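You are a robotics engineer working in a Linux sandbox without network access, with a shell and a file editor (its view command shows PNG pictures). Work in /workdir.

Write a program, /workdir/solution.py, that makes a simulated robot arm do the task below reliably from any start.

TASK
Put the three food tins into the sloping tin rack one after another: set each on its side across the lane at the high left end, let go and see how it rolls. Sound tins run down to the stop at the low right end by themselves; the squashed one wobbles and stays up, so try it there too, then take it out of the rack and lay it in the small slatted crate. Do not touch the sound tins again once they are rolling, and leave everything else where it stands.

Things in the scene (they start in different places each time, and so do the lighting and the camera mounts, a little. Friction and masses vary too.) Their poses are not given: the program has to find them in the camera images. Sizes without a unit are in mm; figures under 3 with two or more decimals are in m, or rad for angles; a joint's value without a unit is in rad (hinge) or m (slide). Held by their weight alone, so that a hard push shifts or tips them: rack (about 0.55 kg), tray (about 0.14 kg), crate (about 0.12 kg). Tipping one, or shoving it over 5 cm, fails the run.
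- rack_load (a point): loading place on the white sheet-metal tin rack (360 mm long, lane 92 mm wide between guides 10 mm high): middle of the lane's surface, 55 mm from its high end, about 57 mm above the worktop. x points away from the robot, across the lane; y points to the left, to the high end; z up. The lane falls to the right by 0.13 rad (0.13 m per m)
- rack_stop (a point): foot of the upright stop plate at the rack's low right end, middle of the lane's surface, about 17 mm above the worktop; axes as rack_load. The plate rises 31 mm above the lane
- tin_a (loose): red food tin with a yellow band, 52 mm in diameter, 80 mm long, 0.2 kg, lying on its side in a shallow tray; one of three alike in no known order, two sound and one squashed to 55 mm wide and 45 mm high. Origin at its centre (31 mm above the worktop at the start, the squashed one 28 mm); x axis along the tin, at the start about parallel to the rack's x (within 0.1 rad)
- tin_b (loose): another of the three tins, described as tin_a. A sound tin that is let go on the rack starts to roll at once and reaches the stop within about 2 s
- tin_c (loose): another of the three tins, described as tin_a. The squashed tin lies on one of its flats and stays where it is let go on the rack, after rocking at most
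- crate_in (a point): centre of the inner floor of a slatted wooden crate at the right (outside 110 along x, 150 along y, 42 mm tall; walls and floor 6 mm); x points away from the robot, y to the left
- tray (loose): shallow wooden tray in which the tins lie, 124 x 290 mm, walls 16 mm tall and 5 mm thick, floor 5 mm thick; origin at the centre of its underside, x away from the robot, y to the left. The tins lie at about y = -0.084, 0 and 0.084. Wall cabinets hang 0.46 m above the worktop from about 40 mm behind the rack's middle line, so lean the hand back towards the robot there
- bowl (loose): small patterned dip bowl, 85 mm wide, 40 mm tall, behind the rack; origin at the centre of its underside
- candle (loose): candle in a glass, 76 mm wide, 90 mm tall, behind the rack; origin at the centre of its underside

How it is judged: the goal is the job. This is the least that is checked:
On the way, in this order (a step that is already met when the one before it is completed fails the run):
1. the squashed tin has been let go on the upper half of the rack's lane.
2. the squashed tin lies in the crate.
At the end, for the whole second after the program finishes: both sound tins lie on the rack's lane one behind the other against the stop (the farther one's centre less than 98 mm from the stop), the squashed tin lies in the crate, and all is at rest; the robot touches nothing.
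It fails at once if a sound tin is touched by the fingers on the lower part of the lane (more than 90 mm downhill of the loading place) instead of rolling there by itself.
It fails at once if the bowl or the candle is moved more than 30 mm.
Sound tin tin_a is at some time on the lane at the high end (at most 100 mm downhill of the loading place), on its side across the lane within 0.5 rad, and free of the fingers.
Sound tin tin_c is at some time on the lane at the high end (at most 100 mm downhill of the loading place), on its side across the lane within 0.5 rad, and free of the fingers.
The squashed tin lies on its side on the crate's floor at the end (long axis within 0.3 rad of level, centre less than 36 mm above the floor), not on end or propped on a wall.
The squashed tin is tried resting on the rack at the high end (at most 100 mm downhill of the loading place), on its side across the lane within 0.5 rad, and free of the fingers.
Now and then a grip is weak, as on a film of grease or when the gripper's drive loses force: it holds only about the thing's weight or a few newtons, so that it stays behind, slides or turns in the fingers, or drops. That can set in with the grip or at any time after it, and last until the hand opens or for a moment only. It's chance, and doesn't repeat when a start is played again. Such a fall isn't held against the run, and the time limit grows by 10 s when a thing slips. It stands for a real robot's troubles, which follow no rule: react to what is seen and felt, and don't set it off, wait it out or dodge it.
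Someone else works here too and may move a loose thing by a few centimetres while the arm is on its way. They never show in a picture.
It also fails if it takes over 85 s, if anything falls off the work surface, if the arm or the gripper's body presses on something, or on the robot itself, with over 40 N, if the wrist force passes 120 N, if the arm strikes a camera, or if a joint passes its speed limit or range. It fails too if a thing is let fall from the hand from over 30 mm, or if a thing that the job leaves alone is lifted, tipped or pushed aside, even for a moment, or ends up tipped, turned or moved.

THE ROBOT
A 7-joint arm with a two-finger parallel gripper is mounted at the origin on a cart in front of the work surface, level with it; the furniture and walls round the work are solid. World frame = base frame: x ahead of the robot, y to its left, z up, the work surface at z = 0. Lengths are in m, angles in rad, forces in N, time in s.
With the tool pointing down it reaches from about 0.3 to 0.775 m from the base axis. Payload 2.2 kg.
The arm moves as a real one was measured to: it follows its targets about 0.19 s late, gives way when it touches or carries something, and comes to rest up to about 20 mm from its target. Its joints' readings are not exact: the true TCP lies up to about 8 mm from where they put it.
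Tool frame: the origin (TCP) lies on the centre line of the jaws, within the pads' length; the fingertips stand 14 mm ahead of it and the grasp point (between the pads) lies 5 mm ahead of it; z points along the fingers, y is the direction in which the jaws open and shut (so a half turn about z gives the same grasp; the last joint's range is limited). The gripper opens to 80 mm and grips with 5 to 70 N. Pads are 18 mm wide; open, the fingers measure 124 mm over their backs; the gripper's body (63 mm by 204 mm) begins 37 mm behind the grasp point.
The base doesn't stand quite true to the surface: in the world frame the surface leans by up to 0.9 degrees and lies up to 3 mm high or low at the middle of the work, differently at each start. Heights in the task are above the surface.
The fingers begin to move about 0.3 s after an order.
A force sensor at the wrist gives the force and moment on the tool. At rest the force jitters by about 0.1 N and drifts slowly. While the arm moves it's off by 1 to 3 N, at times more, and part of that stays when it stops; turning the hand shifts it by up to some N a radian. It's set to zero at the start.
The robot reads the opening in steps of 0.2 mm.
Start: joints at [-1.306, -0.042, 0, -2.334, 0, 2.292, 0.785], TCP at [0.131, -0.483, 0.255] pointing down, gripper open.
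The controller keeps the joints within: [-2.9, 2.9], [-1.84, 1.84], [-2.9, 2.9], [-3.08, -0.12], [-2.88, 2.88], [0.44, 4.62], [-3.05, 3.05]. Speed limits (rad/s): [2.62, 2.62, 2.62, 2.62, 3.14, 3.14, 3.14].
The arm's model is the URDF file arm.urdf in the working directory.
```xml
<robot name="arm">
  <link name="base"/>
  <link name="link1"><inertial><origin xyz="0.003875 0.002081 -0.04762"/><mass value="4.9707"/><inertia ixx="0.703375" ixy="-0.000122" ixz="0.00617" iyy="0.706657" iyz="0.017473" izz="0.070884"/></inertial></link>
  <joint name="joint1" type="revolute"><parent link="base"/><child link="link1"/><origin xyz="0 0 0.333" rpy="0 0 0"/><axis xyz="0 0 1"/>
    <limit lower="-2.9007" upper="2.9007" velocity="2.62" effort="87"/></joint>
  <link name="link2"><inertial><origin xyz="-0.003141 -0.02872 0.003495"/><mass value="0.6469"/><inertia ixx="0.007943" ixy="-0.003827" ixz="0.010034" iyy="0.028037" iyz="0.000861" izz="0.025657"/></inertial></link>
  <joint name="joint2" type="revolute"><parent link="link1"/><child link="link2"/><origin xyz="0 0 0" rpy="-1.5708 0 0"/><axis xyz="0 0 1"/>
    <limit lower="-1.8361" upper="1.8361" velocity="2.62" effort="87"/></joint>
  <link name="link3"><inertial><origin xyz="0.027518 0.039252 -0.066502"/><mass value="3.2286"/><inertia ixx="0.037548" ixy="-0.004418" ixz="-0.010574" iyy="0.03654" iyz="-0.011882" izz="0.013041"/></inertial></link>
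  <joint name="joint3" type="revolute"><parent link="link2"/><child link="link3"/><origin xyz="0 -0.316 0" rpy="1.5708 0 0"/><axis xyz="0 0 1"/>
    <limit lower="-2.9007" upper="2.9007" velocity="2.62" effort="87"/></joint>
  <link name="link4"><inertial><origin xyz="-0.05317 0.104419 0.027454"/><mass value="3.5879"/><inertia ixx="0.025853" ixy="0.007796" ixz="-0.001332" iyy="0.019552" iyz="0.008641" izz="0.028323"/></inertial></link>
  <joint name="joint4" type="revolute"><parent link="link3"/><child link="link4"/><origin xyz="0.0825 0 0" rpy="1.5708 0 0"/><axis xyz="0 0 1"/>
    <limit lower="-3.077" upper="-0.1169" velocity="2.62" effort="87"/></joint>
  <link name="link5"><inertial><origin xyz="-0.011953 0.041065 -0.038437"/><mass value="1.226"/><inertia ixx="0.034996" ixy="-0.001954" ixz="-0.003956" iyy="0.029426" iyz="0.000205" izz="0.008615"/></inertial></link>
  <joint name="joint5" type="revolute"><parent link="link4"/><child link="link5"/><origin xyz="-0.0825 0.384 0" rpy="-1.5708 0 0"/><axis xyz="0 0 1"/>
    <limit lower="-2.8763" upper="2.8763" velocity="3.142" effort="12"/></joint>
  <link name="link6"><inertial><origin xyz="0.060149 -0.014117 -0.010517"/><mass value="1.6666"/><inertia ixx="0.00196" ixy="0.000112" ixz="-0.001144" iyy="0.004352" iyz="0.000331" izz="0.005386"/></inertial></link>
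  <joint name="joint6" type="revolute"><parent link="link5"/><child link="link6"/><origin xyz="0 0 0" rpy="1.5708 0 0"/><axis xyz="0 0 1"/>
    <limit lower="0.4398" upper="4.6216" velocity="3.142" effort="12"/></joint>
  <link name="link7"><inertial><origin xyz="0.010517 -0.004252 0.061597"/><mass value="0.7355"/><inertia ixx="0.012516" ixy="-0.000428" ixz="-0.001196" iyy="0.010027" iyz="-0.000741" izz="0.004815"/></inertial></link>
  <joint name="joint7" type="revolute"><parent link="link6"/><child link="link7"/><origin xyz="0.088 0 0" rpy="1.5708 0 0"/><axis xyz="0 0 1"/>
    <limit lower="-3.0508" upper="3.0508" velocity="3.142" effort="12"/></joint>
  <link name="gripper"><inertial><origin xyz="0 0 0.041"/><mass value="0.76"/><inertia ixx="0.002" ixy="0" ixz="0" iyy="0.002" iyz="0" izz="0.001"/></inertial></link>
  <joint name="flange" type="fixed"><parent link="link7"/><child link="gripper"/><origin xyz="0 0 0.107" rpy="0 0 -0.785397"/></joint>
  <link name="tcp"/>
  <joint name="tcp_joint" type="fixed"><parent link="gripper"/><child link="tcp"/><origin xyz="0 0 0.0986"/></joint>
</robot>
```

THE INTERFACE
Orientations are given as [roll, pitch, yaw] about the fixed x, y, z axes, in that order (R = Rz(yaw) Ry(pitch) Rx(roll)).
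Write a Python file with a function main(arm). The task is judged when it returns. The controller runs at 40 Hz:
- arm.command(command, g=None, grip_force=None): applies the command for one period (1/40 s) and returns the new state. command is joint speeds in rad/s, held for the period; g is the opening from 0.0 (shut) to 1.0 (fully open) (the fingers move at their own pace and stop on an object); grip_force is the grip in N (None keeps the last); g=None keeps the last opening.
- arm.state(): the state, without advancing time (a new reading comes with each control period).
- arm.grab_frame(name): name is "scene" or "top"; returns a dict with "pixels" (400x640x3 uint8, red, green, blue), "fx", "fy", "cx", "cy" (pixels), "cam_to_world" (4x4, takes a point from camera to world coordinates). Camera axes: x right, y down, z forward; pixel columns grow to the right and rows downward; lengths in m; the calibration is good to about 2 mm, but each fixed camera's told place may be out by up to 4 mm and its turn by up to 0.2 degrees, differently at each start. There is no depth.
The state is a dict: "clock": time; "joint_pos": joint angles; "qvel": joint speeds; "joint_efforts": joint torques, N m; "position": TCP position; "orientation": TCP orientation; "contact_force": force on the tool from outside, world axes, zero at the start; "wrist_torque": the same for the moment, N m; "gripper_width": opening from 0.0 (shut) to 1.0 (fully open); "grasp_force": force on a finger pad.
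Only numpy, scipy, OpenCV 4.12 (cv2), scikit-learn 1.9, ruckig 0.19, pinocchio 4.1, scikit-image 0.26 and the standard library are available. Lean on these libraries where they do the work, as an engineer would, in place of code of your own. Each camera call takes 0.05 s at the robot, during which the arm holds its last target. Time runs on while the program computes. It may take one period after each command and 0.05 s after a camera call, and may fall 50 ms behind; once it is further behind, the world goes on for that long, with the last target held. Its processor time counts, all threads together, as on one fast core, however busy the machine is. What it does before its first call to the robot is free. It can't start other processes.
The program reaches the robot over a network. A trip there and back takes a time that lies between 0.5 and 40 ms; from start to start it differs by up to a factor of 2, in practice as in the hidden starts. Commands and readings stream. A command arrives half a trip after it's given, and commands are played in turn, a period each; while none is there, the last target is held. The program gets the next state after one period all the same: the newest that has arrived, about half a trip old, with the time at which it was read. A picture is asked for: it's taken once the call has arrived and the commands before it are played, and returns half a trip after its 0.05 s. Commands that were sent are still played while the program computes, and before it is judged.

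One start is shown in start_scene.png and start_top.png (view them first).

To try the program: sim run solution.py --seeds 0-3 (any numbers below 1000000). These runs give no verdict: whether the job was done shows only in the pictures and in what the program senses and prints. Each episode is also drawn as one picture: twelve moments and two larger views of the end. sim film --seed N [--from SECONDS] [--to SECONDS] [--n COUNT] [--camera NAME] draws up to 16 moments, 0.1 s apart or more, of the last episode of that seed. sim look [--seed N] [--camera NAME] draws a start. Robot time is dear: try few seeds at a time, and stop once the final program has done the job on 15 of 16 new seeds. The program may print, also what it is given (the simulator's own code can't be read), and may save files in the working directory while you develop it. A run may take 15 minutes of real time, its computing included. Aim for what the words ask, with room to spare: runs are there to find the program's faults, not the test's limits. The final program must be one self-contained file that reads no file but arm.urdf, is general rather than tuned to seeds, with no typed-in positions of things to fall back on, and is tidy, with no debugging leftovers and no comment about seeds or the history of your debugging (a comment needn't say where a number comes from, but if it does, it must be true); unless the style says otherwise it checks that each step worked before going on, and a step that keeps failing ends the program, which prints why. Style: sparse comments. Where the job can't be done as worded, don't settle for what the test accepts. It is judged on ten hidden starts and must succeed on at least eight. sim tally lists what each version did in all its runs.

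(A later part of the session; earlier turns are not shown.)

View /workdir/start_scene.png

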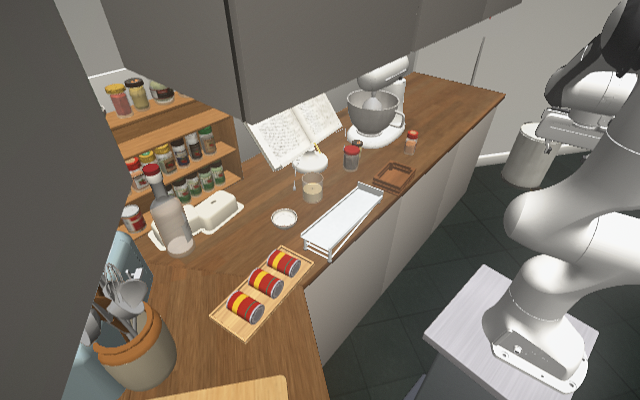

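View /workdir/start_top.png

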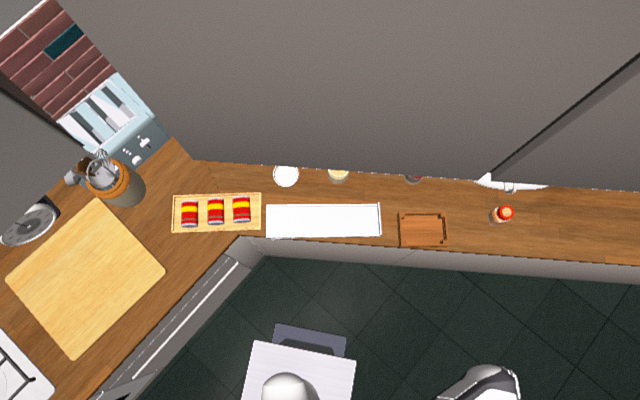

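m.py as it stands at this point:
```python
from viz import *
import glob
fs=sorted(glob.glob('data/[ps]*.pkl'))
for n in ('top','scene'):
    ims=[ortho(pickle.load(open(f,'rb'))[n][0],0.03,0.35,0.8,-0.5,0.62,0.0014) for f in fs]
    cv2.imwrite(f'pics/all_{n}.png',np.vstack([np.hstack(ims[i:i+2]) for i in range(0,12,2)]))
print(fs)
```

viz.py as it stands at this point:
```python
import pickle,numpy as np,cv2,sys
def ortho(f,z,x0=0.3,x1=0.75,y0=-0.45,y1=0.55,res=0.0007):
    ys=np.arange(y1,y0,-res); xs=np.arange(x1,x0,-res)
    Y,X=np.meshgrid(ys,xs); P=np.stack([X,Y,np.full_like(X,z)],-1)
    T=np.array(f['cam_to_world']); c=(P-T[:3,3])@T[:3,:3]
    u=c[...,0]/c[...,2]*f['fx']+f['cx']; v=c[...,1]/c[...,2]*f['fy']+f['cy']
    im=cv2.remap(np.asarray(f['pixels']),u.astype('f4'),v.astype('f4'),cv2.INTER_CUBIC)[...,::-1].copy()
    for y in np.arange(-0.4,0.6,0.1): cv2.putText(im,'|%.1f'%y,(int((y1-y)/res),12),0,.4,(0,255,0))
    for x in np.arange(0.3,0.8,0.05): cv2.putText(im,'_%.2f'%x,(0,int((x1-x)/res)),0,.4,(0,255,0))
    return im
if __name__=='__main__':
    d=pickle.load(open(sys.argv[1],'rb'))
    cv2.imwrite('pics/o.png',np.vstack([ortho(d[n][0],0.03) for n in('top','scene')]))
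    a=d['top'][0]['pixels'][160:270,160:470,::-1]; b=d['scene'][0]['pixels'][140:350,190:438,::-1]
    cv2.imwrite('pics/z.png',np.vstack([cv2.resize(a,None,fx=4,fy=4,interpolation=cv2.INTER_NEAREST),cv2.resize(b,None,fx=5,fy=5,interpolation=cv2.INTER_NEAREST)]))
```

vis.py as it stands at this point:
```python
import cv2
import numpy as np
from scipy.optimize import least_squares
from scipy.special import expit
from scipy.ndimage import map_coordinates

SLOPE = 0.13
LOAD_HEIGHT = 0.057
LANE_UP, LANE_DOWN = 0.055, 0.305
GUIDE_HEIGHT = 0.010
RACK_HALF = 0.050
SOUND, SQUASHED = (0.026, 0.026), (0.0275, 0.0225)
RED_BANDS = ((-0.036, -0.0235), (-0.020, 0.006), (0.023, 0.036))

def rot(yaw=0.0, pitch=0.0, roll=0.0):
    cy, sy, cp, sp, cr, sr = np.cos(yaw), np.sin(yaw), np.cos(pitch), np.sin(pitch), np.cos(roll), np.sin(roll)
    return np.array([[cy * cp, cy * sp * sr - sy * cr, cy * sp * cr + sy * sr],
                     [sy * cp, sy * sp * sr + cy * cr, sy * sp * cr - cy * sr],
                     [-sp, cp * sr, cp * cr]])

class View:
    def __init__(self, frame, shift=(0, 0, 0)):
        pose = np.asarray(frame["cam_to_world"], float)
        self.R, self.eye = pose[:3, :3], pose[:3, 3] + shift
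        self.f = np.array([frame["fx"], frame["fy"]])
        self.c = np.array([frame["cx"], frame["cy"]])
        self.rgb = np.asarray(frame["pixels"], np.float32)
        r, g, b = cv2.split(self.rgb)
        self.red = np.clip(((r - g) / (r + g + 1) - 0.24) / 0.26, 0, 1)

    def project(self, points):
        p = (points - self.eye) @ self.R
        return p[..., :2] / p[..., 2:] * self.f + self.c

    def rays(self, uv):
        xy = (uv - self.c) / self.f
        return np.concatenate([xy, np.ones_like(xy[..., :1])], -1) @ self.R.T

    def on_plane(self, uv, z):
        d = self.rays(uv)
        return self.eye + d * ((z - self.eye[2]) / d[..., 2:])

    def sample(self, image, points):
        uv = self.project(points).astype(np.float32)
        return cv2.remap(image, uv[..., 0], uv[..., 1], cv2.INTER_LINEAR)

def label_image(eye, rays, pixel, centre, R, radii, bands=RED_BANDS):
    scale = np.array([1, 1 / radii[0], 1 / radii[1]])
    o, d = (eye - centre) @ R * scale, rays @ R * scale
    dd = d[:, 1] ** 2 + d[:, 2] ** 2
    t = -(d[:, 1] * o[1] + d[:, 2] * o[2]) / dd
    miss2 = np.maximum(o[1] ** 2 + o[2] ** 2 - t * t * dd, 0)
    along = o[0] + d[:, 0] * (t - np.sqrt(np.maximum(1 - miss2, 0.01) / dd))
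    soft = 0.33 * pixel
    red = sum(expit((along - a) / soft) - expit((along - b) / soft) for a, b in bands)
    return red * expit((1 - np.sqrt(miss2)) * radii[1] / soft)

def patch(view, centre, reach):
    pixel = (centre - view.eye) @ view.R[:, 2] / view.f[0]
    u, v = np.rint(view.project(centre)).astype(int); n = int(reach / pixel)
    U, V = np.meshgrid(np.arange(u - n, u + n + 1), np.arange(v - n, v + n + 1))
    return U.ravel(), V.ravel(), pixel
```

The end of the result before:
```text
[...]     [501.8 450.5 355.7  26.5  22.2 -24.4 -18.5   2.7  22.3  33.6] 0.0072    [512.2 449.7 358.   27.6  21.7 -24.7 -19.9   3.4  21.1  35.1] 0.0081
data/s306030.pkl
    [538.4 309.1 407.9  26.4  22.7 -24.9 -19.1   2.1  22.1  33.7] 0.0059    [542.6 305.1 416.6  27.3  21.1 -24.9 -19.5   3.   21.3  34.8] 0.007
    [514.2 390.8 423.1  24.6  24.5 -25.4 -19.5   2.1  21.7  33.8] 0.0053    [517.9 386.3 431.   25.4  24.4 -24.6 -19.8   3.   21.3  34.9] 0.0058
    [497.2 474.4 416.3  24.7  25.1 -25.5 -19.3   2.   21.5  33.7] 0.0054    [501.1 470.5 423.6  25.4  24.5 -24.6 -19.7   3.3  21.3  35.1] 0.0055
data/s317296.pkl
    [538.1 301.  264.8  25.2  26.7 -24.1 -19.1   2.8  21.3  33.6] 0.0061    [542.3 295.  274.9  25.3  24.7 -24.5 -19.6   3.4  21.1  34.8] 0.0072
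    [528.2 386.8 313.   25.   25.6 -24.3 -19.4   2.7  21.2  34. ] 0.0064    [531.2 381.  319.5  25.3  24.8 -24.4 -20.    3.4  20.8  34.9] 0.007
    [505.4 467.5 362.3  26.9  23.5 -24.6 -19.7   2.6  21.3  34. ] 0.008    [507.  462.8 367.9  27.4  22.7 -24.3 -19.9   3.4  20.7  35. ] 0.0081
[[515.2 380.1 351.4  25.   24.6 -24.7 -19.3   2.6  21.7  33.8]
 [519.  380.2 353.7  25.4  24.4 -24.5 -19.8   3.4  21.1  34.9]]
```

```bash
cd /workdir; cat >> vis.py <<'E'

class Rack:
    def __init__(self, x, y, yaw, z=LOAD_HEIGHT):
        self.load, self.yaw = np.array([x, y, z]), yaw
        self.R = rot(yaw, 0, SLOPE)
    def world(self, p):
        return self.load + np.asarray(p) @ self.R.T
    def local(self, p):
        return (p - self.load) @ self.R

def edge_points(view, image, points, normals, reach):
    """Pixels, near the projected points, where the image falls most steeply along the normals."""
    uv = view.project(points)
    along = view.project(points + 0.001 * np.cross(normals, [0, 0, 1])) - uv
    n = along[:, ::-1] * [1, -1]
    n *= np.sign(np.sum(n * (view.project(points + 0.001 * normals) - uv), 1))[:, None]
    n /= np.linalg.norm(n, axis=1)[:, None]
    s = np.arange(-reach, reach + 0.01, 0.25)
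    line = (uv[:, None] + s[:, None] * n[:, None]).astype(np.float32)
    profile = cv2.remap(image, line[..., 0], line[..., 1], cv2.INTER_LINEAR)
    fall = np.maximum(profile[:, :-4] - profile[:, 4:], 0)
    s = s[2:-2]
    w = fall ** 2 * (np.abs(s - s[fall.argmax(1)][:, None]) <= 1.25) + 1e-9
    return uv + ((w @ s) / w.sum(1))[:, None] * n, n, fall.max(1)

def rough_rack(top):
    white = (top.rgb.min(2) > 165) & (np.ptp(top.rgb, axis=2) < 45)
    white = cv2.morphologyEx(white.astype(np.uint8), cv2.MORPH_OPEN, np.ones((5, 5)))
    for c in cv2.findContours(white, cv2.RETR_EXTERNAL, cv2.CHAIN_APPROX_NONE)[0]:
        p = top.on_plane(c[:, 0].astype(float), LOAD_HEIGHT - 0.01)[:, :2]
        centre, size, angle = cv2.minAreaRect(p.astype(np.float32))
        if 0.33 < max(size) < 0.39 and 0.08 < min(size) < 0.125:
            yaw = (np.radians(angle) + np.pi / 4) % (np.pi / 2) - np.pi / 4
            up = (LANE_DOWN - LANE_UP) / 2
            return Rack(centre[0] - up * np.sin(yaw), centre[1] + up * np.cos(yaw), yaw)

def seg(a,b,n,normal): return np.linspace(a,b,n),np.tile(np.array(normal,float),(n,1))
E
cat > t2.py <<'E'
from vis import *
import pickle,glob
np.set_printoptions(precision=1,suppress=True,linewidth=200)
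H=RACK_HALF
E={'top':[seg((H,.04,.01),(H,-.29,.01),40,(1,0,0)),seg((-H,.0,-.003),(-H,-.26,-.003),40,(-1,0,0)),seg((-.04,.055,0),(.04,.055,0),15,(0,1,0)),seg((-.04,-.309,.031),(.04,-.309,.031),15,(0,-1,0))],
'scene':[seg((H,.04,.01),(H,-.28,.01),40,(1,0,0)),seg((-H,.02,-.003),(-H,-.07,-.003),25,(-1,0,0)),seg((-.03,.055,-.003),(.035,.055,-.003),15,(0,1,0)),seg((-.04,-.309,.031),(.04,-.309,.031),15,(0,-1,0))]}
ims=[]
for f in sorted(glob.glob('data/[ps]*.pkl')):
    d=pickle.load(open(f,'rb')); top,sc=View(d['top'][0]),View(d['scene'][0])
    r0=rough_rack(top); x=np.r_[r0.load[:2],r0.yaw]; print(f,x*1000,end=' ')
    for nm,v in (('top',top),('scene',sc)):
        img=v.rgb[...,2].copy() if nm=='top' else -(v.rgb[...,0]-v.rgb[...,2])/(v.rgb[...,0]+v.rgb[...,2]+1)*255
        P=np.vstack([e[0] for e in E[nm]]);N=np.vstack([e[1] for e in E[nm]]); ids=np.concatenate([[i]*len(e[0]) for i,e in enumerate(E[nm])])
        for reach in (5,2.5,2):
            r=Rack(*x); uv,n,st=edge_points(v,img,r.world(P),N@rot(x[2]).T,reach)
            res=lambda y:np.sum((uv-v.project(Rack(*y).world(P)))*n,1)*(st>25)
            x=least_squares(res,x,loss='soft_l1',f_scale=.3,x_scale=[.001,.001,.01]).x
        e=res(x); print(x*1000,np.array([np.median(e[ids==i]) for i in range(4)]),round(e.std(),2),end=' ')
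        im=cv2.resize(np.uint8(v.rgb[...,::-1]),None,fx=6,fy=6,interpolation=cv2.INTER_NEAREST)
        for p in uv: cv2.circle(im,tuple(np.int32((p+.5)*6)),2,(255,0,0),-1)
        c=np.int32(uv.mean(0)*6); ims.append(im[c[1]-300:c[1]+300,c[0]-400:c[0]+400])
    print()
cv2.imwrite('pics/z.png',np.vstack([np.hstack(ims[i:i+2]) for i in (0,4,12)]))
E
python3 t2.py
```

View /workdir/pics/z.png

```text
data/p0.pkl [518.  159.2 222.3] [516.4 156.1 247.8] [ 0.7  0.6 -0.6 -0.6] 0.55 [516.3 161.3 265. ] [0.3 0.3 0.4 0.9] 0.37 
data/p1.pkl [531.5 123.  168.8] [529.4 120.4 192.2] [ 0.7  0.6 -0.5 -0.4] 0.5 [519.5 125.  207.4] [0.4 0.4 0.5 0.8] 0.4 
data/s273885.pkl [518.4 129.3 182.5] [515.8 130.6 199.9] [ 0.6  0.6 -0.7 -0.7] 0.57 [512.8 143.  225.6] [0.5 0.5 0.4 1.3] 0.46 
data/s278680.pkl [525.6 148.4 200.8] [524.7 145.8 207.7] [ 0.6  0.6 -0.7 -0.6] 0.6 [523.5 152.1 231.6] [0.4 0.4 0.3 0.6] 0.38 
data/s283923.pkl [518.7 117.3 214.7] [516.4 114.5 233.2] [ 0.6  0.5 -0.6 -0.6] 0.55 [515.5 117.6 256.8] [ 0.4  0.4 -0.2 -0.4] 0.44 
data/s284993.pkl [529.2 121.2 180.7] [526.3 122.7 199.3] [ 0.6  0.5 -0.6 -0.5] 0.52 [515.5 136.4 212.7] [0.4 0.3 0.1 0.1] 0.35 
data/s285647.pkl [519.5 153.1 216. ] [517.8 151.2 244.2] [ 0.5  0.5 -0.6 -0.5] 0.51 [518.9 146.2 261.7] [ 0.4  0.4 -0.  -0.2] 0.37 
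data/s287587.pkl [528.2 124.1 225. ] [526.3 121.1 241.3] [ 0.6  0.6 -0.4 -0.4] 0.48 [518.1 121.7 258.5] [ 0.3  0.3 -0.1 -0.3] 0.35 
data/s295949.pkl [521.1 152.1 188.1] [521.8 149.7 211.2] [ 0.6  0.5 -0.5 -0.5] 0.51 [519.2 156.2 222.9] [0.5 0.4 0.3 0.7] 0.35 
data/s301626.pkl [524.6 126.1 194. ] [522.7 123.5 220.4] [ 0.6  0.5 -0.5 -0.5] 0.5 [527.  131.3 237.3] [0.5 0.4 0.3 1.2] 0.44 
data/s306030.pkl [529.5 121.1 183.9] [528.  118.5 200.4] [ 0.6  0.7 -0.6 -0.6] 0.56 [526.7 118.1 218.3] [ 0.4  0.4  0.  -0. ] 0.61 
data/s317296.pkl [526.8 139.3 179.2] [525.2 135.1 195.8] [ 0.6  0.6 -0.5 -0.5] 0.5 [525.1 136.3 222.5] [0.4 0.4 0.4 1.3] 0.48
```

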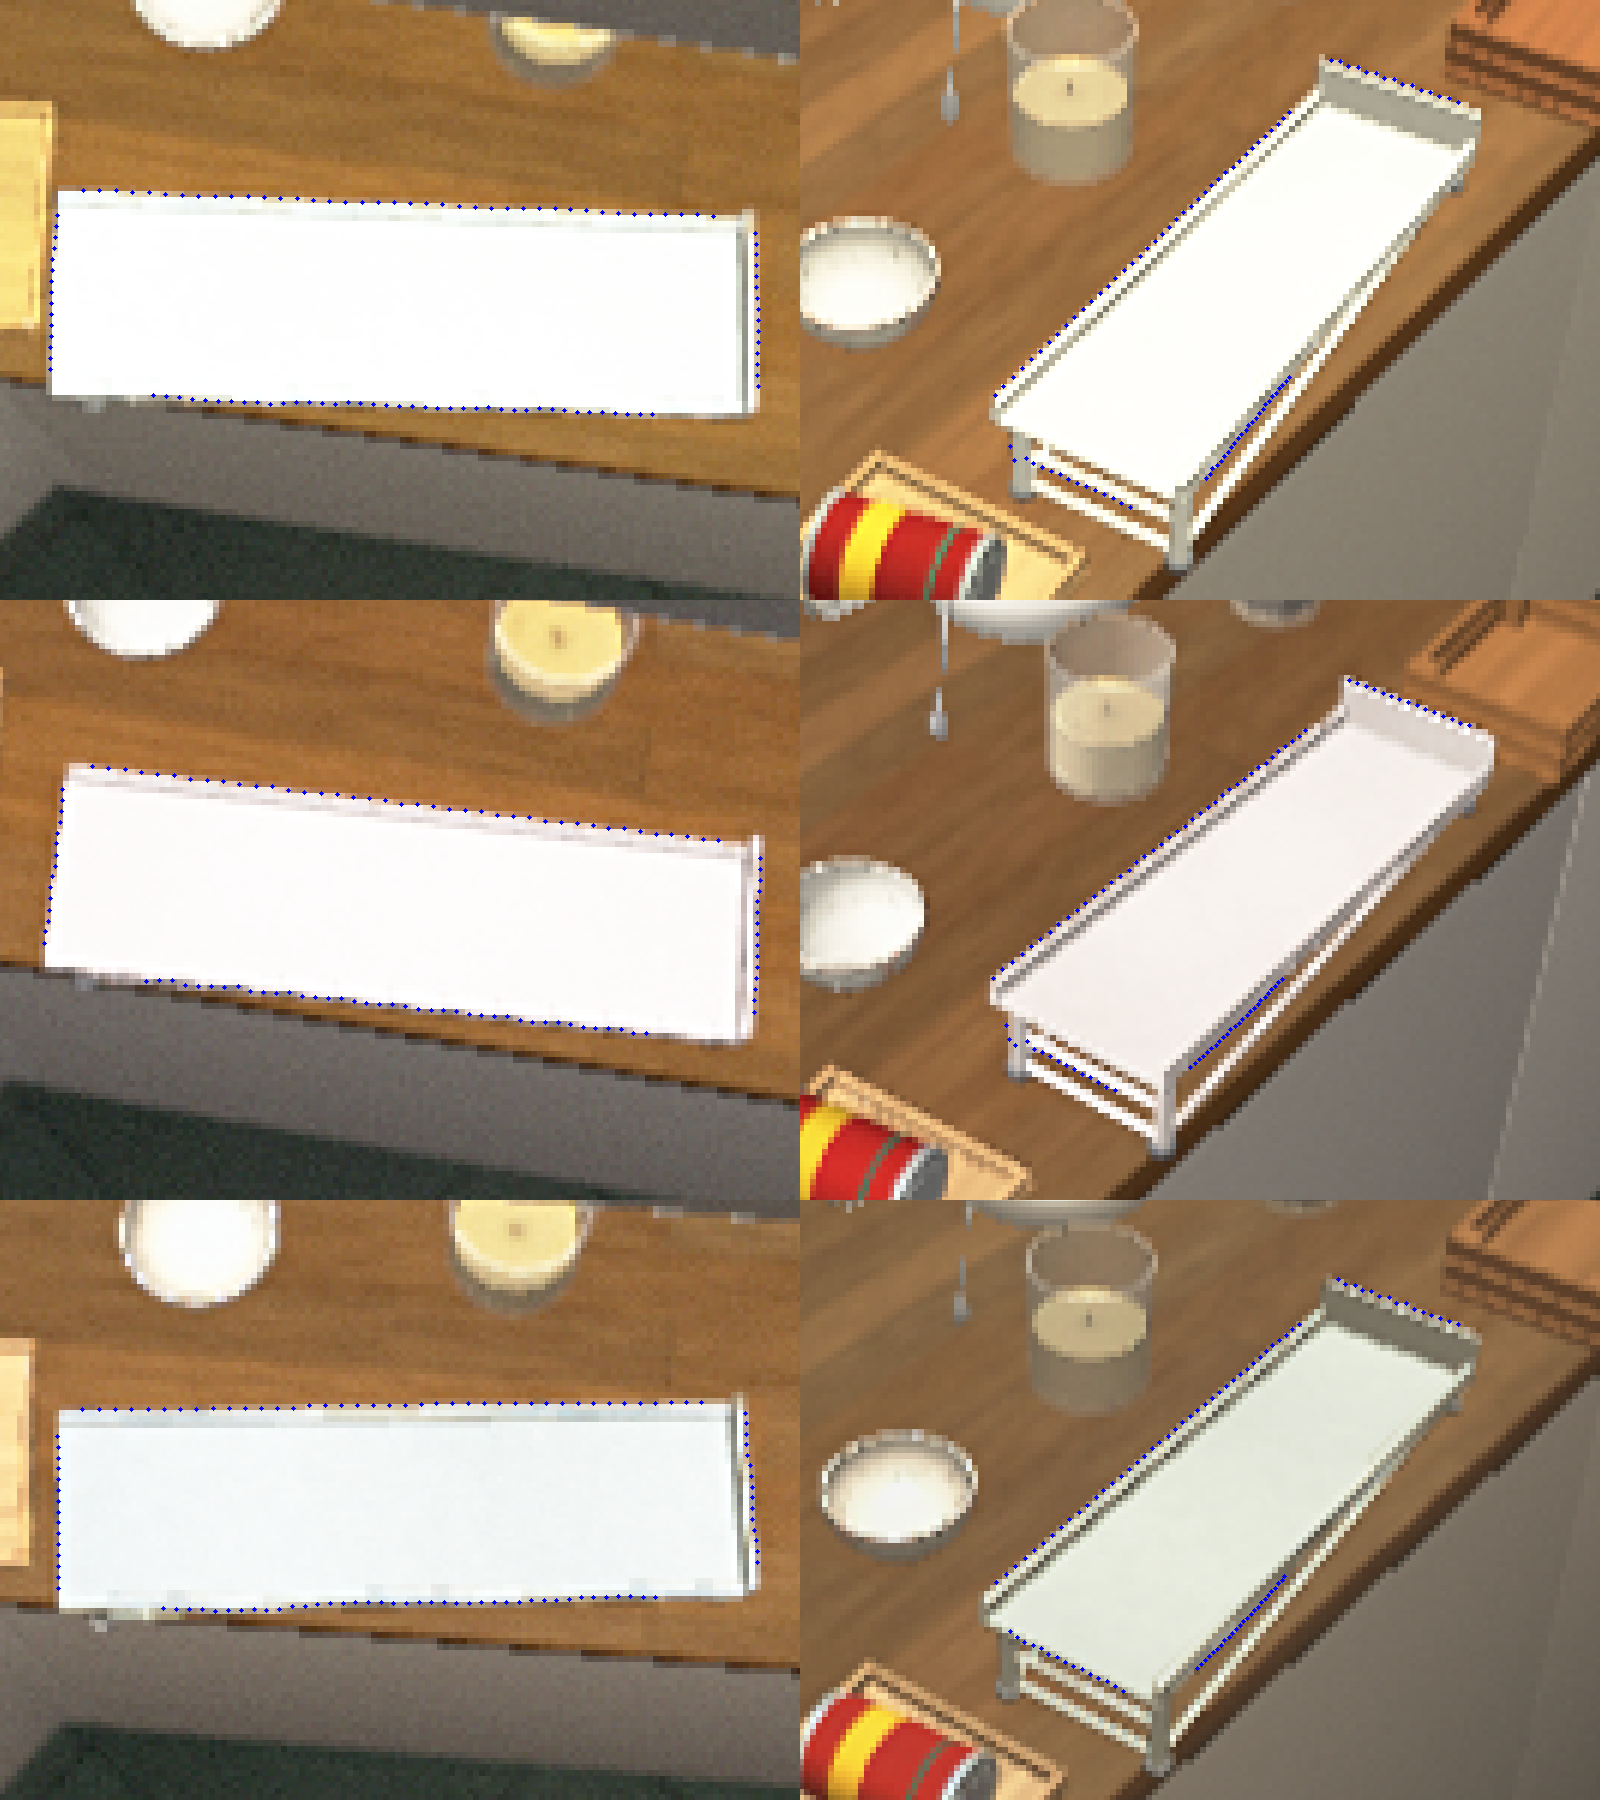

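```bash
cd /workdir; cat > t3.py <<'E'
from vis import *
import pickle,glob
np.set_printoptions(precision=1,suppress=True,linewidth=200)
H=.051
E={'top':[seg((H,.04,.01),(H,-.28,.01),40,(1,0,0)),seg((-H,.0,-.003),(-H,-.26,-.003),40,(-1,0,0)),seg((-.04,.055,0),(.04,.055,0),15,(0,1,0)),seg((-.04,-.306,.031),(.04,-.306,.031),15,(0,-1,0))],
'scene':[seg((H,.04,.01),(H,-.28,.01),40,(1,0,0)),seg((-H,.02,-.003),(-H,-.07,-.003),25,(-1,0,0)),seg((-.03,.055,-.003),(.035,.055,-.003),15,(0,1,0)),seg((-.04,-.306,.031),(.04,-.306,.031),15,(0,-1,0))]}
A=[]
for f in sorted(glob.glob('data/[ps]*.pkl')):
    d=pickle.load(open(f,'rb')); top,sc=View(d['top'][0]),View(d['scene'][0])
    r0=rough_rack(top); x=np.r_[r0.load[:2],r0.yaw]; row=[]
    for nm,v in (('top',top),('scene',sc)):
        img=v.rgb[...,2].copy() if nm=='top' else -(v.rgb[...,0]-v.rgb[...,2])/(v.rgb[...,0]+v.rgb[...,2]+1)*255
        P=np.vstack([e[0] for e in E[nm]]);N=np.vstack([e[1] for e in E[nm]]); ids=np.concatenate([[i]*len(e[0]) for i,e in enumerate(E[nm])])
        for reach in (5,2.5,2):
            r=Rack(*x); uv,n,st=edge_points(v,img,r.world(P),N@rot(x[2]).T,reach)
            w=(st>25)*(1 if nm=='top' or reach<3 else np.isin(ids,[0,3]))
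            res=lambda y:np.sum((uv-v.project(Rack(*y).world(P)))*n,1)*w
            x=least_squares(res,x,loss='soft_l1',f_scale=.3,x_scale=[.001,.001,.01]).x
        e=res(x); ys=[]
        for k in range(4):
            q=v.on_plane(uv[ids==k],Rack(*x).world(P)[ids==k][:,2:]); q=(q-Rack(*x).load)@rot(x[2])
            ys.append(-np.polyfit(q[:,1],q[:,0],1)[0] if k<2 else np.polyfit(q[:,0],q[:,1],1)[0])
        row+= [*(x*1000),*[np.median(e[ids==i]) for i in range(4)],*(np.array(ys)*1000)]
    A.append(row)
A=np.array(A); print(A); print(np.median(A,0)); print(A[:,11:14]-A[:,:3])
E
python3 t3.py
```

```text
[[ 516.6  154.6  249.1    0.3    0.4   -0.1   -0.1    1.8    1.4    3.1   -1.2  519.2  151.   255.7    0.1    0.1   -0.2   -0.3   -3.6   11.4   25.7    8.1]
 [ 529.6  118.9  193.9    0.4    0.3    0.     0.    -0.5    3.9    1.7    1.4  521.6  116.5  198.6    0.2    0.3   -0.5   -0.5  -10.4   -7.3   78.6  -30.1]
 [ 516.1  129.2  200.6    0.2    0.3   -0.2   -0.2    0.7    2.5   -3.1    4.   515.1  131.8  215.     0.2    0.3    0.1    0.2   -8.8    3.   -16.7  -23.6]
 [ 525.   144.3  208.6    0.3    0.3   -0.3   -0.2    0.1    5.3    4.7    4.1  526.1  142.1  222.1    0.2    0.3   -0.3   -0.6  -10.9    1.7   20.9  -15.8]
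 [ 516.7  113.   234.3    0.3    0.3   -0.1   -0.1    1.6    0.5   -2.7   -1.7  516.5  117.   247.5    0.2    0.2    0.     0.    -7.9   -0.5   -2.8  -37.2]
 [ 526.5  121.2  200.1    0.3    0.3   -0.1   -0.    -0.2    3.9    6.8  -10.6  516.5  135.7  203.3    0.2    0.2    0.3    0.5   -7.5    0.4  -26.1  -16.7]
 [ 518.   149.8  244.9    0.2    0.3   -0.1   -0.    -0.5    4.7  -12.1    1.3  519.8  145.5  252.1    0.2    0.2    0.1    0.2   -7.3   -3.6  -18.4  -17.2]
 [ 526.6  119.6  242.     0.3    0.3    0.     0.     0.6    4.7   -0.5   -0.1  519.1  121.1  248.8    0.1    0.2    0.     0.    -4.8    6.3   13.4   20.6]
 [ 521.9  148.3  212.5    0.2    0.3   -0.1   -0.1    0.6    3.2    3.5   -4.9  520.1  154.7  212.5    0.3    0.3    0.5    0.8   -9.9  -15.5 -118.6  -21.1]
 [ 522.9  122.1  221.1    0.3    0.2   -0.    -0.1   -0.5    3.5    4.1    2.3  529.8  119.4  227.3    0.2    0.2    0.     0.1   -8.1    5.8   -7.    10.9]
 [ 528.2  117.1  201.3    0.3    0.4   -0.2   -0.1    0.1    1.4    7.3    7.7  528.   114.   208.6    0.2    0.2   -0.1   -0.3  -10.1   -0.6   -3.     9.4]
 [ 525.3  133.6  196.8    0.3    0.3   -0.    -0.     1.4    0.5   -2.8   -5.   527.5  124.9  213.1    0.2    0.2    0.2    0.3   -8.5   -2.1   -7.5    0.3]]
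[523.9 125.7 210.6   0.3   0.3  -0.1  -0.1   0.3   3.3   2.4   0.6 520.  128.3 218.6   0.2   0.2   0.    0.1  -8.3  -0.   -5.  -16.3]
[[  2.6  -3.6   6.6]
 [ -8.   -2.4   4.7]
 [ -0.9   2.6  14.5]
 [  1.2  -2.2  13.5]
 [ -0.2   4.   13.2]
 [-10.   14.5   3.3]
 [  1.8  -4.3   7.3]
 [ -7.5   1.5   6.8]
 [ -1.8   6.5   0. ]
 [  6.9  -2.7   6.1]
 [ -0.3  -3.1   7.3]
 [  2.1  -8.8  16.4]]
```

```bash
cd /workdir; python3 - <<'E'
s=open('vis.py').read()
s=s.replace("""    w = fall ** 2 * (np.abs(s - s[fall.argmax(1)][:, None]) <= 1.25) + 1e-9
""","""    first = s[(fall >= 0.55 * fall.max(1, keepdims=True)).argmax(1)] + 0.5
    w = fall ** 2 * (np.abs(s - first[:, None]) <= 1.25) + 1e-9
""").replace("RACK_HALF = 0.050","RACK_HALF = 0.0515")
s=s[:s.index("def seg(")]+'''
def fit_rack(view, guess, fit_yaw):
    h = RACK_HALF
    edges = [((h, 0.04, GUIDE_HEIGHT), (h, -0.22, GUIDE_HEIGHT), (1, 0, 0)),
             ((-h, 0.01, -0.005), (-h, -0.22 if fit_yaw else -0.07, -0.005), (-1, 0, 0)),
             ((-0.03, LANE_UP, -0.003), (0.03, LANE_UP, -0.003), (0, 1, 0))]
    points = np.vstack([np.linspace(a, b, 30) for a, b, _ in edges])
    normals = np.repeat([n for _, _, n in edges], 30, 0) @ rot(guess.yaw).T
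    image = view.rgb[..., 2].copy() if fit_yaw else view.rgb[..., 2] - view.rgb[..., 0]
    def rack(x):
        return Rack(x[0], x[1], x[2] if fit_yaw else guess.yaw, guess.load[2])
    x = np.r_[guess.load[:2], guess.yaw][:3 if fit_yaw else 2]
    for reach in (7, 3):
        uv, n, fall = edge_points(view, image, rack(x).world(points), normals, reach)
        fit = least_squares(lambda y: np.sum((uv - view.project(rack(y).world(points))) * n, 1) * (fall > 15),
                            x, loss="soft_l1", f_scale=0.3, x_scale=0.001)
        x = fit.x
    good = ((np.abs(fit.fun) < 0.7) & (fall > 15)).reshape(3, -1).mean(1)
    print(good.round(2)*100,np.median(fit.fun.reshape(3,-1),1)*10,end=' ')
    return rack(x)

CRATE_HALF, CRATE_HEIGHT, CRATE_WALL = (0.055, 0.075), 0.042, 0.006
def find_crate(top, rack):
    step = 0.001
    stop = rack.world([0, -LANE_DOWN, 0])
    z = rack.load[2] - LOAD_HEIGHT + CRATE_HEIGHT
    X, Y = np.meshgrid(np.arange(-0.14, 0.14, step), np.arange(-0.29, 0.02, step), indexing="ij")
    warm = np.maximum(top.rgb[..., 0] - 0.5 * top.rgb[..., 2], 20)
    warm = np.log(warm) 
    hx, hy = CRATE_HALF
    x, y = np.meshgrid(np.arange(-hx - 0.004, hx + 0.0045, step), np.arange(-hy - 0.004, hy + 0.0045, step), indexing="ij")
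    depth = np.minimum(hx - np.abs(x), hy - np.abs(y))
    rim, outside = (depth > 0.0005) & (depth < CRATE_WALL - 0.001), depth < -0.0005
    kernel = (rim / rim.sum() - outside / outside.sum()).astype(np.float32)
    best = (-1,)
    for yaw in rack.yaw + np.arange(-0.3, 0.301, 0.02):
        grid = np.stack([X, Y, 0 * X], -1) @ rot(yaw).T + [stop[0], stop[1], z]
        plan = top.sample(warm, grid)
        plan = np.clip(plan, np.median(plan) - 0.15, np.median(plan) + 0.3)
        score = cv2.matchTemplate(plan, kernel, cv2.TM_CCORR)
        i, j = np.unravel_index(score.argmax(), score.shape)
        if score[i, j] > best[0]:
            best = score[i, j], grid[i + kernel.shape[0] // 2, j + kernel.shape[1] // 2], yaw
    return best
'''
open('vis.py','w').write(s)
E
cat > t4.py <<'E'
from vis import *
import pickle,glob,time
np.set_printoptions(precision=1,suppress=True,linewidth=200)
ims=[]
for f in sorted(glob.glob('data/[ps]*.pkl')):
    d=pickle.load(open(f,'rb')); top,sc=View(d['top'][0]),View(d['scene'][0])
    r=fit_rack(top,rough_rack(top),True); r2=fit_rack(sc,r,False); t=time.process_time()
    s,c,yaw=find_crate(top,r); print((r2.load-r.load)*1000,round(s,3),c*1000,round(yaw,2),round(time.process_time()-t,2))
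    im=cv2.resize(np.uint8(top.rgb[...,::-1]),None,fx=6,fy=6,interpolation=cv2.INTER_CUBIC)
    uv=top.project(c+np.array([[1,1,0],[1,-1,0],[-1,-1,0],[-1,1,0]])*[.055,.075,0]@rot(yaw).T)
    cv2.polylines(im,[np.int32((uv+.5)*6)],True,(255,255,0),1)
    c=np.int32(uv.mean(0)*6); ims.append(im[c[1]-150:c[1]+150,c[0]-200:c[0]+200])
cv2.imwrite('pics/z.png',np.vstack([np.hstack(ims[i:i+4]) for i in (0,4,8)]))
E
python3 t4.py
```

View /workdir/pics/z.png

```text
[100.  97. 100.] [ 1.4  1.7 -0.1] [100.  93.  97.] [-2.4 -2.4  0.1] [ 3.2 -4.8  0. ] 0.272 [ 579.8 -307.6   42. ] 0.21 0.17
[100.  93. 100.] [1.4 0.8 0.1] [ 97. 100.  83.] [-1.5 -0.8  0. ] [-7.3 -5.   0. ] 0.261 [ 588.6 -287.1   42. ] 0.25 0.15
[100. 100. 100.] [ 0.3  0.3 -0.1] [100. 100.  87.] [-1.9 -1.3  0. ] [-0.3  3.6  0. ] 0.266 [ 574.  -286.3   42. ] 0.18 0.14
[100.  90. 100.] [ 1.2  1.3 -0.4] [100. 100.  90.] [-0.1  0.1  0. ] [ 2.2 -2.4  0. ] 0.265 [ 577.6 -314.4   42. ] 0.17 0.14
[100. 100. 100.] [ 0.6  0.9 -0. ] [100. 100.  90.] [-0.2 -0.1  0. ] [0.5 4.5 0. ] 0.255 [ 579.5 -315.    42. ] 0.18 0.14
[100. 100. 100.] [ 0.9  0.6 -0.2] [ 90. 100.  80.] [-3.  -1.9 -0. ] [-8.2  4.3  0. ] 0.252 [ 586.5 -295.5   42. ] 0.18 0.14
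[100.  93. 100.] [ 0.6  0.6 -0.3] [100.  97.  87.] [-0.6 -0.4  0. ] [ 2.3 -4.   0. ] 0.268 [ 587.5 -317.4   42. ] 0.21 0.14
[100.  93. 100.] [1.  0.9 0.1] [100. 100.  90.] [-1.5 -1.4  0. ] [-6.9  1.5  0. ] 0.276 [ 590.5 -286.7   42. ] 0.28 0.14
[100.  90. 100.] [ 0.2 -0.2  0. ] [100. 100.  80.] [-1.2 -0.7  0. ] [-0.1 -2.6  0. ] 0.279 [ 580.3 -289.4   42. ] 0.27 0.15
[100. 100. 100.] [0.6 0.3 0.1] [100. 100.  90.] [-0.8 -0.9  0. ] [ 7.3 -2.4  0. ] 0.257 [ 589.4 -301.7   42. ] 0.2 0.14
[100. 100. 100.] [ 0.7  1.8 -0. ] [100. 100.  87.] [-0.8 -0.7  0. ] [ 0.5 -3.2  0. ] 0.271 [ 583.2 -326.2   42. ] 0.26 0.14
[100. 100. 100.] [0.4 0.7 0.2] [100. 100.  87.] [0.3 0.3 0. ] [ 3.1 -8.1  0. ] 0.262 [ 580.3 -311.8   42. ] 0.2 0.14
```

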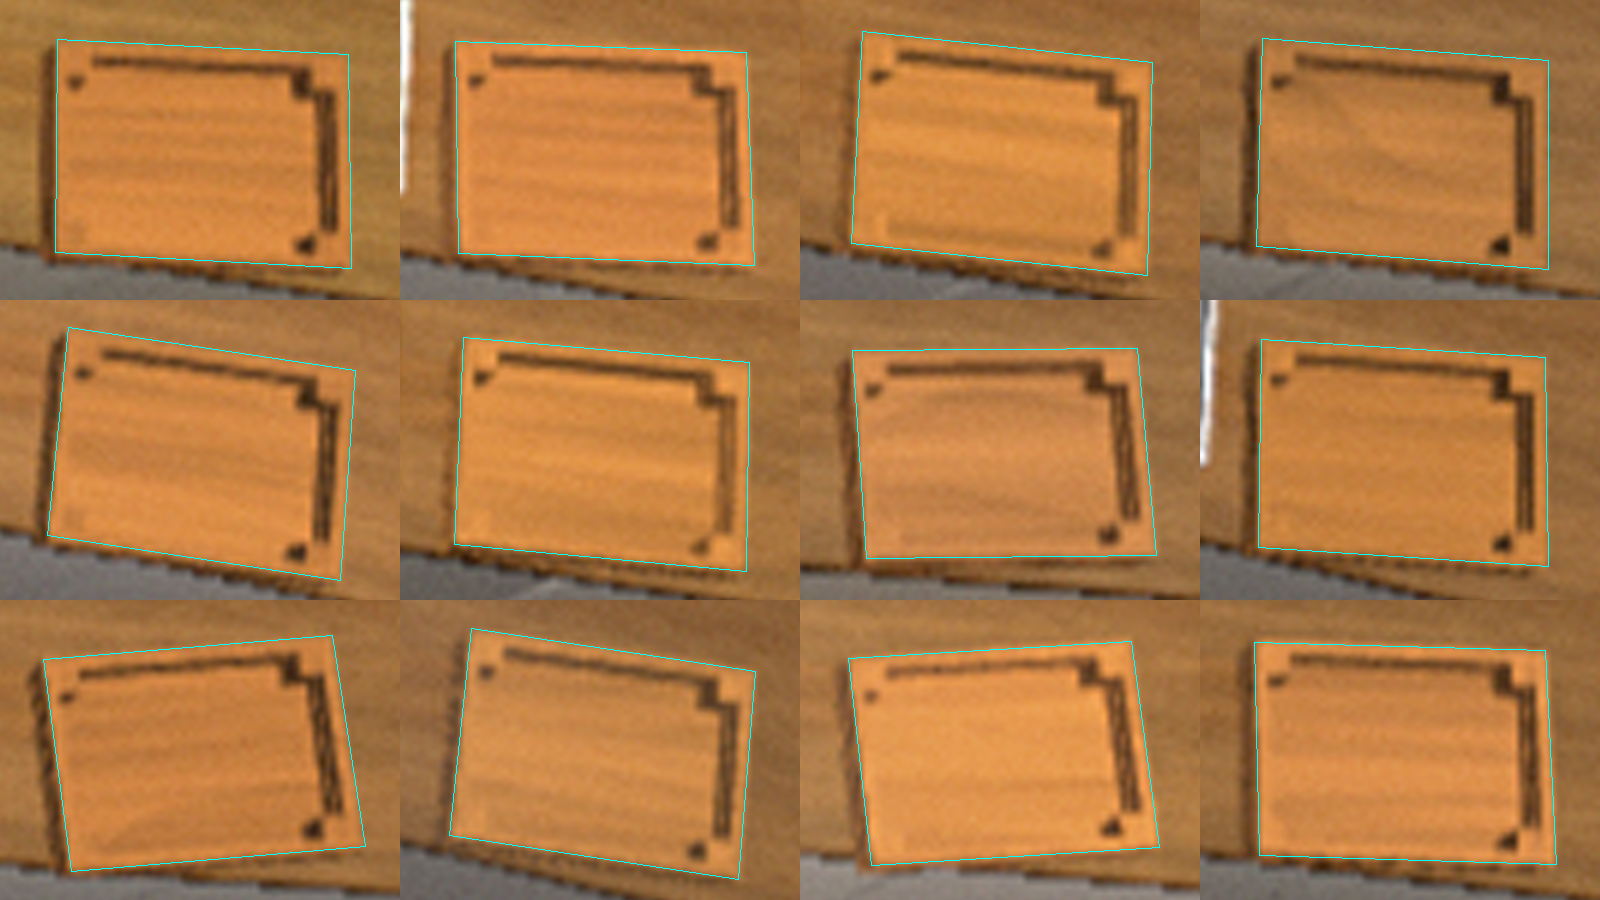

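```bash
cd /workdir; cat > mot.py <<'E'
import pinocchio as pin
DT = 1 / 40
LAG = 0.19
GRASP_POINT = 0.005
def hand_rotation(pose):
    return rot(pose[3], -pose[4], 0) @ rot(0, 0, np.pi + pose[5])

class Robot:
    def __init__(self, arm):
        self.arm = arm
        self.model = pin.buildModelFromUrdf("arm.urdf")
        self.data = self.model.createData()
        self.tcp = self.model.getFrameId("tcp")
        self.state = arm.state()
        self.q = np.array(self.state["joint_pos"]); self.sent = self.q.copy()
        self.trim = np.zeros(7); self.gain=0
        self.past = [self.q] * 9
        self.pose = self.measured()
        self.log=[]; self.g=None; self.force=None
    def measured(self):
        roll, pitch, yaw = self.state["orientation"]
        p = self.state["position"] + GRASP_POINT * rot(yaw, pitch, roll)[:, 2]
        return np.r_[p, yaw, -pitch, roll % (2 * np.pi) - np.pi]
    def solve(self, pose):
        R = hand_rotation(pose); p = pose[:3] - GRASP_POINT * R[:, 2]
        q = self.q.copy()
        for _ in range(2):
            J = pin.computeFrameJacobian(self.model, self.data, q, self.tcp, pin.LOCAL_WORLD_ALIGNED)
            now = pin.updateFramePlacement(self.model, self.data, self.tcp)
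            error = np.r_[p - now.translation, pin.log3(R @ now.rotation.T)]
            q += np.linalg.solve(np.vstack([J, np.eye(7)[2]]), np.r_[error, -0.1 * q[2]])
        return q
    def step(self, pose=None):
        if pose is not None:
            self.pose = pose; self.q = self.solve(pose)
        self.past = self.past[1:] + [self.q]
        self.trim += self.gain*DT*(self.past[0]-self.state["joint_pos"])
        v = np.clip((self.q + self.trim - self.sent) / DT, -2, 2)
        self.sent += v * DT
        self.state = self.arm.command(v, self.g, self.force)
        s=self.state
        self.log.append(np.r_[s['clock'],self.q,self.sent,s['joint_pos'],self.pose,self.measured(),s['contact_force'],s['gripper_width'],s['grasp_force'],s['wrist_torque']])
    def move(self, goal, T, stop=None):
        a = self.pose; goal=np.array(goal,float)
        for s in np.linspace(0, 1, int(T / DT) + 1)[1:]:
            self.step(a + (goal - a) * s ** 3 * (10 - 15 * s + 6 * s * s))
    def wait(self, T):
        for _ in range(int(T / DT)): self.step()
E
cat > e1.py <<'E'
import pickle
def main(arm):
    r=Robot(arm); F=[]
    def snap(tag): F.append((tag,arm.grab_frame('top'),arm.grab_frame('scene'),r.measured(),dict(r.state)))
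    snap('start'); top=View(F[0][1]); rack=fit_rack(top,rough_rack(top),True); L=rack.load
    r.g=0; r.force=20
    r.move([.42,-.15,.2,0,.12,0],1.6); r.wait(1)
    r.move([*L[:2],.12,rack.yaw,.12,0],1.5); r.wait(1); snap('hover')
    r.gain=3; r.wait(1.5)
    r.move([*L[:2],.082,rack.yaw,.12,0],.7); r.wait(.8); snap('low')
    f0=r.state['contact_force'][2]
    while r.state['contact_force'][2]-f0<4 and r.pose[2]>.05: r.step(r.pose-[0,0,.012*DT,0,0,0])
    r.gain=0; r.wait(.4); snap('touch'); print(r.measured(),r.state['contact_force'])
    r.move([*L[:2],.12,rack.yaw,.12,0],.7); r.gain=3; r.g=.9
    m=cv2.morphologyEx(np.uint8(top.red>.5),cv2.MORPH_CLOSE,np.ones((9,1)))
    n,l,st,ce=cv2.connectedComponentsWithStats(m)
    P=[top.on_plane(ce[i],0.048) for i in range(1,n) if st[i,4]>200]; p=sorted([p for p in P if .2<p[1]<.6 and p[0]<.62],key=lambda p:p[1])[1]
    r.move([*p[:2],.11,.34,.12,0],1.3); r.wait(1); snap('over')
    r.move([*p[:2],.036,.34,.12,0],1.); r.wait(.7); snap('at')
    r.g=0;r.force=40; r.wait(1.2); snap('grip')
    r.move([*p[:2],.125,.34,.12,0],.9); r.wait(.3); snap('lift')
    r.move([*L[:2],.125,rack.yaw,.12,.13],1.3)
    r.move([*L[:2],.105,rack.yaw,.12,.13],.5); r.wait(.8); snap('held')
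    f0=r.state['contact_force'][2]
    while r.state['contact_force'][2]-f0<4 and r.pose[2]>.07: r.step(r.pose-[0,0,.015*DT,0,0,0])
    r.gain=0; r.g=1; r.wait(.9); snap('open')
    r.move([*L[:2],.15,rack.yaw,.12,.13],.7); r.gain=3
    r.move([.36,.12,.2,rack.yaw,.12,0],1); r.wait(.7); snap('back')
    pickle.dump((F,np.array(r.log)),open('data/e1.pkl','wb'))
E
cat vis.py mot.py e1.py > exp.py; sim run exp.py --seeds 0; ls pics
```

```text
seed 0: ran (27.01 s)
  peaks (forces smoothed over 0.04 s; joint_speed as a share of its limit): {'wrist_N': 10.23, 'joint_speed': 0.47}
  printed:
    [100.  93. 100.] [1.36650573 1.09409406 0.17029227] [ 5.28072855e-01  1.18873320e-01  7.45685605e-02  1.94297378e-01
      1.16154704e-01 -4.34758906e-04] [-3.86899309 -1.54992217  6.25616611]
seed 0 drawn, picture: /workdir/pics/film_13_0.png
1 run
all_scene.png
all_top.png
film_13_0.png
look_1.png
o.png
z.png
```

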